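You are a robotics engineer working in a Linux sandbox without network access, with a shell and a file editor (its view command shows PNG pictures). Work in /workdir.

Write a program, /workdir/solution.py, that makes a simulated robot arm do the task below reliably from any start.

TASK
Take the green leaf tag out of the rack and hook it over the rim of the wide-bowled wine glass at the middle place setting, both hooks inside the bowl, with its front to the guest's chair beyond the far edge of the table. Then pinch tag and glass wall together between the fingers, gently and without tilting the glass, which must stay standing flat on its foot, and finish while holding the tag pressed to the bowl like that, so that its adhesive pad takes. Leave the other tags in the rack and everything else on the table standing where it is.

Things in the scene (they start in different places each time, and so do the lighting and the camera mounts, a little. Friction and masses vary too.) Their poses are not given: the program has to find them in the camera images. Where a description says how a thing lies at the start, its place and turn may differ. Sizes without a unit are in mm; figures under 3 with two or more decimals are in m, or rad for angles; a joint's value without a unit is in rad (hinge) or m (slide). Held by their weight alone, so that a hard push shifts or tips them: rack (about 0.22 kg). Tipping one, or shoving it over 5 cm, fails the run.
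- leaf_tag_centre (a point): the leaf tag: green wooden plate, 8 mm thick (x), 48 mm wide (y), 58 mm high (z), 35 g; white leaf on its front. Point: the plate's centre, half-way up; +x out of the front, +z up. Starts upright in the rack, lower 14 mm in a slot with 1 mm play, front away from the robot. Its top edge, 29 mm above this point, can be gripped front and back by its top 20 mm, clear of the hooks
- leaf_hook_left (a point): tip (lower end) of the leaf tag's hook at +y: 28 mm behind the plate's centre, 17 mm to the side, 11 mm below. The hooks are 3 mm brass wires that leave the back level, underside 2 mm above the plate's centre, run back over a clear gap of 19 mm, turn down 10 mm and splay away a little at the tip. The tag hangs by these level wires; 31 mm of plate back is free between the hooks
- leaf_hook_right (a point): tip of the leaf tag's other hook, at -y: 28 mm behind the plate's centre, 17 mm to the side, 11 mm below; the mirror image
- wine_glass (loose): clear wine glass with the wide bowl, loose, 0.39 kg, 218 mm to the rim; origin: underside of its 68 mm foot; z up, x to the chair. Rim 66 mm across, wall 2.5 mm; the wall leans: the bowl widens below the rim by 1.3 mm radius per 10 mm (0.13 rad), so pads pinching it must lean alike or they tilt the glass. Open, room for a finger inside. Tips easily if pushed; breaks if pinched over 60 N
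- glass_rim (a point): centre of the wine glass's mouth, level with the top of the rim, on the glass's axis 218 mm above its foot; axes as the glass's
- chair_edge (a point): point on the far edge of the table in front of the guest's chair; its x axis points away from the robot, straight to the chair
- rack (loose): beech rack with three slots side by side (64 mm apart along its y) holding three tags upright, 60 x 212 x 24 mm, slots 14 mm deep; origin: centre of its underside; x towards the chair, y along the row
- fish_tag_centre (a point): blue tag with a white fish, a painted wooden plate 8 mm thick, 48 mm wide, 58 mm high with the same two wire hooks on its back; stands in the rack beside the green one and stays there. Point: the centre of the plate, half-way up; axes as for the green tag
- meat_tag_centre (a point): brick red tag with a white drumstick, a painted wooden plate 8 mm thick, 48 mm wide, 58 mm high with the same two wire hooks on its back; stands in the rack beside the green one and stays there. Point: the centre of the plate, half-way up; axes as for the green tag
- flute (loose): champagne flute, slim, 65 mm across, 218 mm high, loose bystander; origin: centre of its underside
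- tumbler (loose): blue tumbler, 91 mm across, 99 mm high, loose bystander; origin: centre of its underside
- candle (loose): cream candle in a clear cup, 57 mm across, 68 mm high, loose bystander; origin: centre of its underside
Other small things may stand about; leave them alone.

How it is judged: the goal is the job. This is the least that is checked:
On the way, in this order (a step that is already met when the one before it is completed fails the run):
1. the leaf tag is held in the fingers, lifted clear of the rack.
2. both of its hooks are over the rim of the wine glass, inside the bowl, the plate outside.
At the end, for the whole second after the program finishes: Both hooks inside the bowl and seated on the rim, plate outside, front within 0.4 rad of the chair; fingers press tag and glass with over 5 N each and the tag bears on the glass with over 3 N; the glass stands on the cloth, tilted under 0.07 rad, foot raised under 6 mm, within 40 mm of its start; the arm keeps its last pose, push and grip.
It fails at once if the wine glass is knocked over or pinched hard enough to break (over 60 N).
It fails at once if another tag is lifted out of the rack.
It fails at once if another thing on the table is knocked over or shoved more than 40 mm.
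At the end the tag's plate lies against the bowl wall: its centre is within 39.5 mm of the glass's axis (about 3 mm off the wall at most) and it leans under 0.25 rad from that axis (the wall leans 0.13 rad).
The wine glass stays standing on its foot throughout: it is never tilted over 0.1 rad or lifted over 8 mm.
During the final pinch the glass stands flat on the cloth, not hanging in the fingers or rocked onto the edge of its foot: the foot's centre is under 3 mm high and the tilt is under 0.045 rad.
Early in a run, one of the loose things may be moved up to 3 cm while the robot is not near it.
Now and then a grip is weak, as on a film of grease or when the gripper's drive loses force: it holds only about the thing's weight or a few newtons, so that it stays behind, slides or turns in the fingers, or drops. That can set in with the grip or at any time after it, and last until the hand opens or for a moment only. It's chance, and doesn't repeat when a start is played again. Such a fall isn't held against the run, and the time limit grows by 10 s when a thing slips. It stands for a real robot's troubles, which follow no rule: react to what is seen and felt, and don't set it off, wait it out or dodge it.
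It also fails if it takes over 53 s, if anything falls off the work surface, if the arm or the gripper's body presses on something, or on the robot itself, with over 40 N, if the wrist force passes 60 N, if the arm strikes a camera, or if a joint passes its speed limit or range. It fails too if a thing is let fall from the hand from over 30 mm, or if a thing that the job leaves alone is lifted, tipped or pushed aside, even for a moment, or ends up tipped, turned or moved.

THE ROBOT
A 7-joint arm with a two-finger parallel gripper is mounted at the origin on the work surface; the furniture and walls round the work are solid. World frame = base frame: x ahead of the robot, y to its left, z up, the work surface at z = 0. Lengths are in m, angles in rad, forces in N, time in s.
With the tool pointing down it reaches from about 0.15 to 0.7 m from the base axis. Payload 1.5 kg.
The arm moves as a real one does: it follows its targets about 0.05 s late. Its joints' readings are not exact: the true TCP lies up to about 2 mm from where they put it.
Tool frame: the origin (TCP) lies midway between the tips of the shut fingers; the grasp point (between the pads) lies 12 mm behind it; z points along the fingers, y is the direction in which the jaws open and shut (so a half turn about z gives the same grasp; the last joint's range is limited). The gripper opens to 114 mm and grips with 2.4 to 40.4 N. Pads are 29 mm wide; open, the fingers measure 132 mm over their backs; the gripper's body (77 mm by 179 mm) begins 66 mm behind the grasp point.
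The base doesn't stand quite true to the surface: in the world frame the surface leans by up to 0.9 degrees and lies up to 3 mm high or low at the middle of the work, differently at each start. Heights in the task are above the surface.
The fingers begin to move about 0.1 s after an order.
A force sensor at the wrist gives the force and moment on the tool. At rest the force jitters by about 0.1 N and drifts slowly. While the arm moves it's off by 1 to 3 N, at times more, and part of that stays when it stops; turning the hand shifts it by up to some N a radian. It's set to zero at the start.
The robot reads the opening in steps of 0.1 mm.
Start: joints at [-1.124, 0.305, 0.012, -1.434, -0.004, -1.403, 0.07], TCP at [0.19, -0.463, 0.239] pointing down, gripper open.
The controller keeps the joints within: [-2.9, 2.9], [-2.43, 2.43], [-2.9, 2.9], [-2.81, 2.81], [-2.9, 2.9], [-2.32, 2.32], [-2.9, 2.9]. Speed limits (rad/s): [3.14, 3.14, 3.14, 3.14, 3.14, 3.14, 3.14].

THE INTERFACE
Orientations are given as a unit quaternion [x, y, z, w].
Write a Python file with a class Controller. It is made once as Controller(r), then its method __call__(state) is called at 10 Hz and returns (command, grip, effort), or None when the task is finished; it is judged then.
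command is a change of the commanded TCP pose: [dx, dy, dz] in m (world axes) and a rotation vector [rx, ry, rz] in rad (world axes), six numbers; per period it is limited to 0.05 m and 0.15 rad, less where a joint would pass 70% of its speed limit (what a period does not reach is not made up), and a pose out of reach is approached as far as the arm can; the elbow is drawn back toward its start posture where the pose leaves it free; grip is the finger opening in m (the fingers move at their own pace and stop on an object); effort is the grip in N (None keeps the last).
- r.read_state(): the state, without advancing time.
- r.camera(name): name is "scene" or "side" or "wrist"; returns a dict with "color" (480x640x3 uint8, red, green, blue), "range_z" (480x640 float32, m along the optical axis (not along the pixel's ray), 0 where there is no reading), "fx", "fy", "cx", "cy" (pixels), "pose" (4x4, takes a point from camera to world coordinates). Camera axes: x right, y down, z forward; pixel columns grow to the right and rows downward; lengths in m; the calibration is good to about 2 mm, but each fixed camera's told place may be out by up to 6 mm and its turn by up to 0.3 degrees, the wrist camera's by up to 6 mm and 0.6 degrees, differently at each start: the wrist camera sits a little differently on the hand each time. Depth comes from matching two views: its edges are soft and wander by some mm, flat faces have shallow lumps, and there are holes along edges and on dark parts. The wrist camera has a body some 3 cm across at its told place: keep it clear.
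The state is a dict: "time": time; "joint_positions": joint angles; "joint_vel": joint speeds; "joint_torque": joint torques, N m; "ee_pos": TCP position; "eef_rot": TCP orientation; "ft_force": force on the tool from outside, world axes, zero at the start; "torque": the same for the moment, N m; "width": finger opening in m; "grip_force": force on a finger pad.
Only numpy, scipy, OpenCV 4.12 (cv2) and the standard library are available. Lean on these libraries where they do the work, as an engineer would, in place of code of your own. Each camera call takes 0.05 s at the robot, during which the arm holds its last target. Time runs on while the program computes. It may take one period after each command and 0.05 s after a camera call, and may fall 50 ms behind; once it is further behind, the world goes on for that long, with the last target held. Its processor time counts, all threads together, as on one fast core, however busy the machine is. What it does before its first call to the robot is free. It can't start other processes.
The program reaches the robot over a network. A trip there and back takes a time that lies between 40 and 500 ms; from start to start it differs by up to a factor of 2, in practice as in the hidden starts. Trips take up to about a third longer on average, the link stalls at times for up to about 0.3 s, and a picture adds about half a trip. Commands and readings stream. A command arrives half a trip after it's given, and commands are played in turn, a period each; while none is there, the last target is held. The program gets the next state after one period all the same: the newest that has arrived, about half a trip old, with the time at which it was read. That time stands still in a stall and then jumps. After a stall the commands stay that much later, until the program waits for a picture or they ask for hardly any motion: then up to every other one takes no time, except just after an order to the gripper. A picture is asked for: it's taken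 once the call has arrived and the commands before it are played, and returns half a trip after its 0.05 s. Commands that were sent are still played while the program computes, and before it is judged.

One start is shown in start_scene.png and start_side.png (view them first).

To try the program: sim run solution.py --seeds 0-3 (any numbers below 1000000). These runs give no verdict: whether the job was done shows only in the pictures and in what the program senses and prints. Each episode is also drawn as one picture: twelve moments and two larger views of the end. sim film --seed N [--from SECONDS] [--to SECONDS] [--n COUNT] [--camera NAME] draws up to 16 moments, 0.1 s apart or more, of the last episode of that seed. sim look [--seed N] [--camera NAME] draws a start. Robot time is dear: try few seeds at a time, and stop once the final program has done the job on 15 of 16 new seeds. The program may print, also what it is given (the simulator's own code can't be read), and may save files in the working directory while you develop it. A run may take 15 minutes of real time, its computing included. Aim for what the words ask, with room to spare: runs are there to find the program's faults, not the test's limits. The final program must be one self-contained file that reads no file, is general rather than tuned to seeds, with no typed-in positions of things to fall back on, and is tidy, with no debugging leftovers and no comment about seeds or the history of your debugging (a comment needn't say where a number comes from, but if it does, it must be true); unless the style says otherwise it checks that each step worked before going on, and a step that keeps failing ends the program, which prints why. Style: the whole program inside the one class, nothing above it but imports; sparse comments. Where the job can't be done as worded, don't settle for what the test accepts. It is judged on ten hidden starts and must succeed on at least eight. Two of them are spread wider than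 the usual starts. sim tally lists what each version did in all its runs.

View /workdir/start_scene.png

View /workdir/start_side.png

```bash
cd /workdir; ls -la; sim --help; sim run --help; sim film --help; sim look --help; nproc; python3 -c "import matplotlib; print(matplotlib.__version__)"
```

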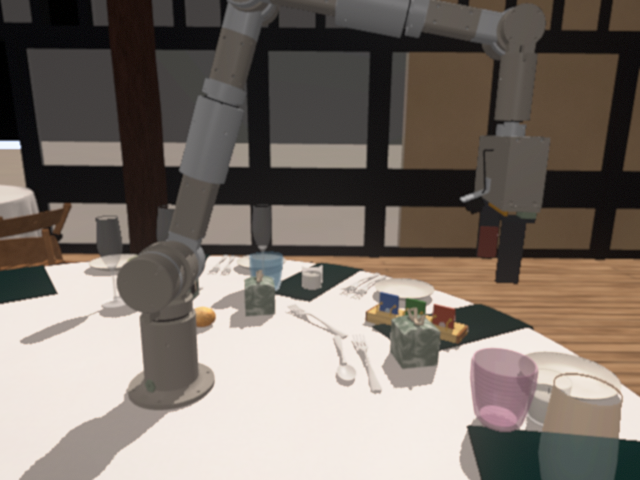

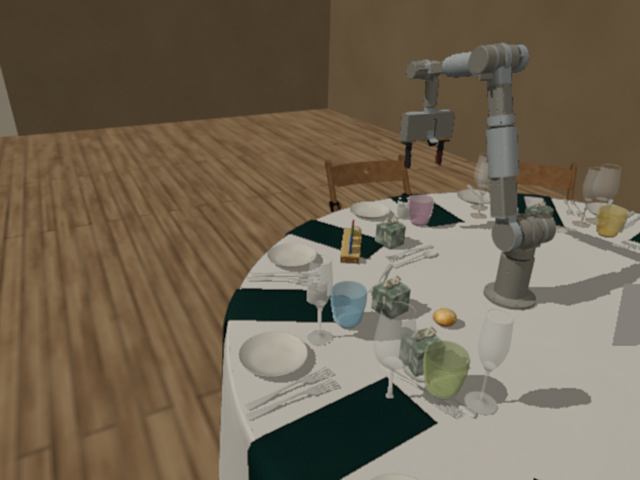

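```text
total 696
drwxr-xr-x  3 agent agent   4096 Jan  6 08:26 .
drwxr-xr-x 23 root  root    4096 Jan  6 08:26 ..
drwxr-xr-x  2 agent agent   4096 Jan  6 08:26 pics
-rw-r--r--  1 agent agent 340076 Jan  1  1970 start_scene.png
-rw-r--r--  1 agent agent 353404 Jan  1  1970 start_side.png
usage: sim [-h] {run,look,film,tally} ...

positional arguments:
  {run,look,film,tally}

options:
  -h, --help            show this help message and exit
usage: sim run [-h] [--seeds SEEDS] [--film] program

positional arguments:
  program

options:
  -h, --help     show this help message and exit
  --seeds SEEDS
  --film
usage: sim film [-h] [--seed SEED] [--from START] [--to STOP] [--n N]
                [--camera CAMERA]

options:
  -h, --help       show this help message and exit
  --seed SEED
  --from START
  --to STOP
  --n N
  --camera CAMERA
usage: sim look [-h] [--seed SEED] [--camera CAMERA]

options:
  -h, --help       show this help message and exit
  --seed SEED
  --camera CAMERA
4
Traceback (most recent call last):
  File "<string>", line 1, in <module>
    import matplotlib; print(matplotlib.__version__)
    ^^^^^^^^^^^^^^^^^
ModuleNotFoundError: No module named 'matplotlib'
```

```bash
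cd /workdir; ls pics; for c in scene side wrist; do sim look --seed 1 --camera $c; done; sim look --seed 2; ls pics; sim tally
```

```text
picture: /workdir/pics/look_1.png
picture: /workdir/pics/look_2.png
picture: /workdir/pics/look_3.png
picture: /workdir/pics/look_4.png
look_1.png
look_2.png
look_3.png
look_4.png
no runs yet
```

View /workdir/pics/look_1.png

View /workdir/pics/look_2.png

View /workdir/pics/look_3.png

View /workdir/pics/look_4.png

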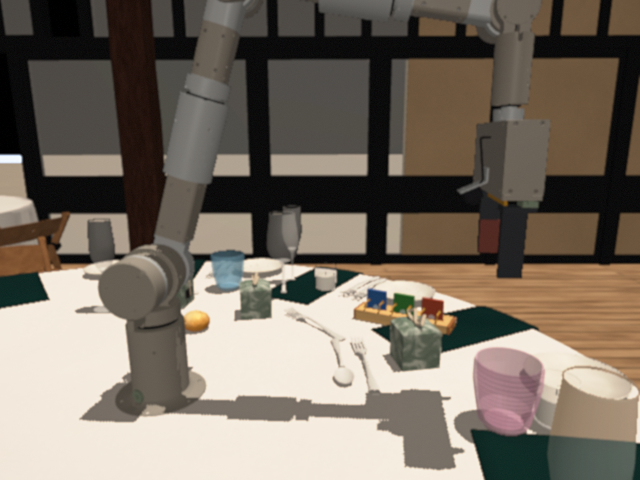

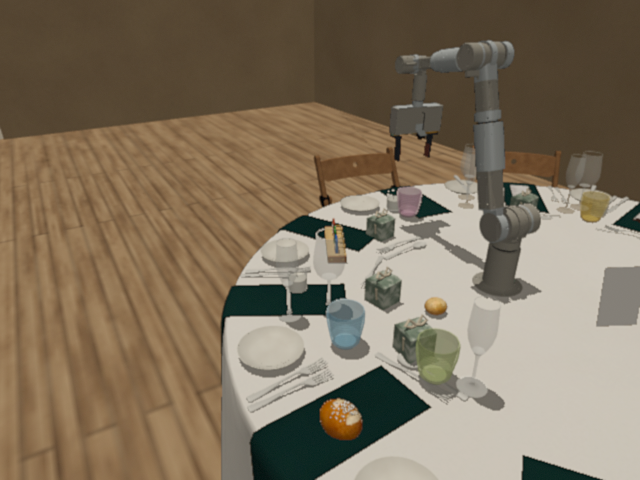

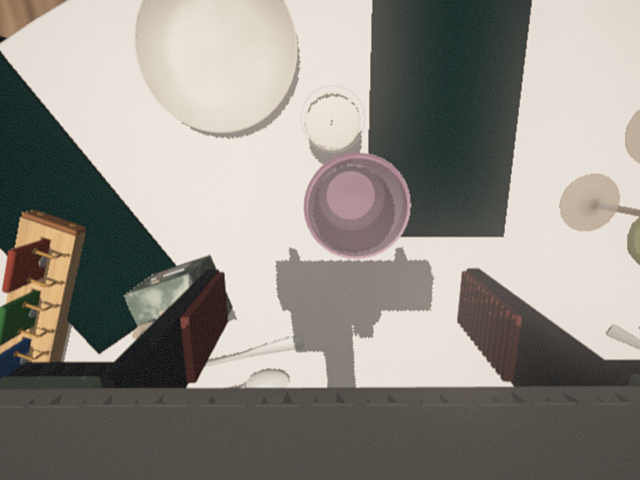

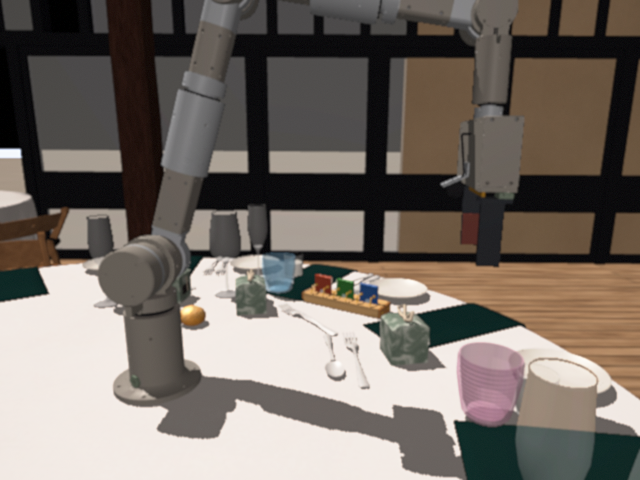

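```bash
cd /workdir; mkdir -p d; cat > survey.py <<'E'
import numpy as np, pickle, time, os
from scipy.spatial.transform import Rotation as R
class Controller:
    def __init__(s,r):
        s.r=r; s.g=s.run(); s.log=[]
    def __call__(s,st):
        s.st=st
        return next(s.g,None)
    def snap(s,*names):
        for n in names:
            c=s.r.camera(n); st=s.r.read_state(); s.log.append((n,c,st)); print(n,st['time'],st['ee_pos'],st['joint_positions'].round(2) if hasattr(st['joint_positions'],'round') else st['joint_positions'])
    def move(s,p,Rt,v=0.03):
        d=np.array(p)-s.p; w=(Rt*s.R.inv()).as_rotvec()
        n=int(np.ceil(max(np.linalg.norm(d)/v,np.linalg.norm(w)/0.1)))
        for i in range(n): yield np.r_[d/n,w/n],0.114,20
        s.p=np.array(p); s.R=Rt
        for i in range(3): yield np.zeros(6),0.114,20
    def run(s):
        print(s.st)
        s.p=np.array(s.st['ee_pos']); s.R=R.from_quat(s.st['eef_rot']); R0=s.R
        print(R0.as_matrix())
        s.snap('scene','side','wrist')
        for n,c,_ in s.log: print(n,c['fx'],c['fy'],c['cx'],c['cy'],'\n',np.round(c['pose'],4))
        down=lambda a: R.from_euler('z',a+1.18)*R0
        yield from s.move([0.25,-0.35,0.34],down(-0.7))
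        yield from s.move([0.33,-0.15,0.34],down(0))
        s.snap('wrist')
        yield from s.move([0.33,0.15,0.36],down(0))
        s.snap('wrist','side','scene')
        yield from s.move([0.42,0.15,0.32],down(0))
        s.snap('wrist')
        pickle.dump(s.log,open('d/s%d.pkl'%len(os.listdir('d')),'wb'))
E
sim run survey.py --seeds 1
```

```text
seed 1: ran (6.5 s)
  peaks (forces smoothed over 0.04 s; joint_speed as a share of its limit): {'wrist_N': 5.39, 'joint_speed': 0.32}
  printed:
    {'time': 0.0, 'joint_positions': array([-1.12656697e+00,  3.04911536e-01,  1.43251637e-02, -1.43392052e+00,
           -6.11353029e-04, -1.40185249e+00,  6.83193018e-02]), 'joint_vel': array([ 0.0014926 , -0.00140413,  0.00765487,  0.00117993,  0.04689382,
            0.00110282, -0.00030555]), 'joint_torque': array([  0.15663336, -19.95383337,  -0.35494145,  10.65026602,
            -0.38022998,  -0.17585749,   0.02042058]), 'ee_pos': array([ 0.19056112, -0.46264192,  0.23830526]), 'eef_rot': array([ 0.83062712, -0.55682579,  0.00132868, -0.00136846]), 'ft_force': array([0., 0., 0.]), 'torque': array([ 0.00596966, -0.0136583 ,  0.00404095]), 'grip_force': 0.0, 'width': 0.11424}
    [[ 3.79886555e-01 -9.25025558e-01  3.73126735e-03]
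     [-9.25032831e-01 -3.79886341e-01  7.93679741e-04]
     [ 6.83283453e-04 -3.75305306e-03 -9.99992724e-01]]
    scene 0.1083 [ 0.19092847 -0.46249429  0.23829548] [-1.13  0.3   0.01 -1.43 -0.   -1.4   0.07]
    side 0.2417 [ 0.19089493 -0.46249882  0.23830106] [-1.13  0.3   0.01 -1.43 -0.   -1.4   0.07]
    wrist 0.3833 [ 0.19083721 -0.46252076  0.23832571] [-1.13  0.3   0.01 -1.43 -0.   -1.4   0.07]
    scene 449.5182994541398 449.5182994541398 323.7603160770906 241.05428045990246 
     [[ 0.5066 -0.1958  0.8397 -0.4283]
     [-0.8621 -0.1038  0.4959 -0.5625]
     [-0.01   -0.9751 -0.2214  0.4015]
     [ 0.      0.      0.      1.    ]]
    side 482.56703939672127 482.56703939672127 312.63074130547716 242.30557174295507 
     [[-1.     -0.0077  0.0033  0.5321]
     [-0.0064  0.4549 -0.8905  1.2036]
     [ 0.0054 -0.8905 -0.4549  0.7527]
     [ 0.      0.      0.      1.    ]]
    wrist 357.90360762895085 357.90360762895085 321.5546767342451 235.90728929521384 
     [[-0.9249 -0.3696 -0.0886  0.2299]
     [-0.3801  0.8965  0.2276 -0.521 ]
     [-0.0047  0.2442 -0.9697  0.4025]
     [ 0.      0.      0.      1.    ]]
    wrist 2.525 [ 0.32915028 -0.14928955  0.34117783] [-0.59 -0.06  0.25 -1.58  0.01 -1.62 -0.35]
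    wrist 4.0667 [0.3280671  0.14853106 0.35972385] [-0.01 -0.09  0.49 -1.55  0.04 -1.68  0.49]
    side 4.2 [0.32812856 0.14978036 0.35999561] [-0.01 -0.09  0.49 -1.55  0.04 -1.68  0.49]
    scene 4.3333 [0.32814604 0.1506537  0.36013863] [-0.01 -0.09  0.49 -1.55  0.04 -1.68  0.49]
    wrist 5.175 [0.41892154 0.15289619 0.32062771] [ 0.09  0.12  0.4  -1.45 -0.05 -1.58  0.47]
seed 1 drawn, picture: /workdir/pics/film_1_1.png
1 run
```

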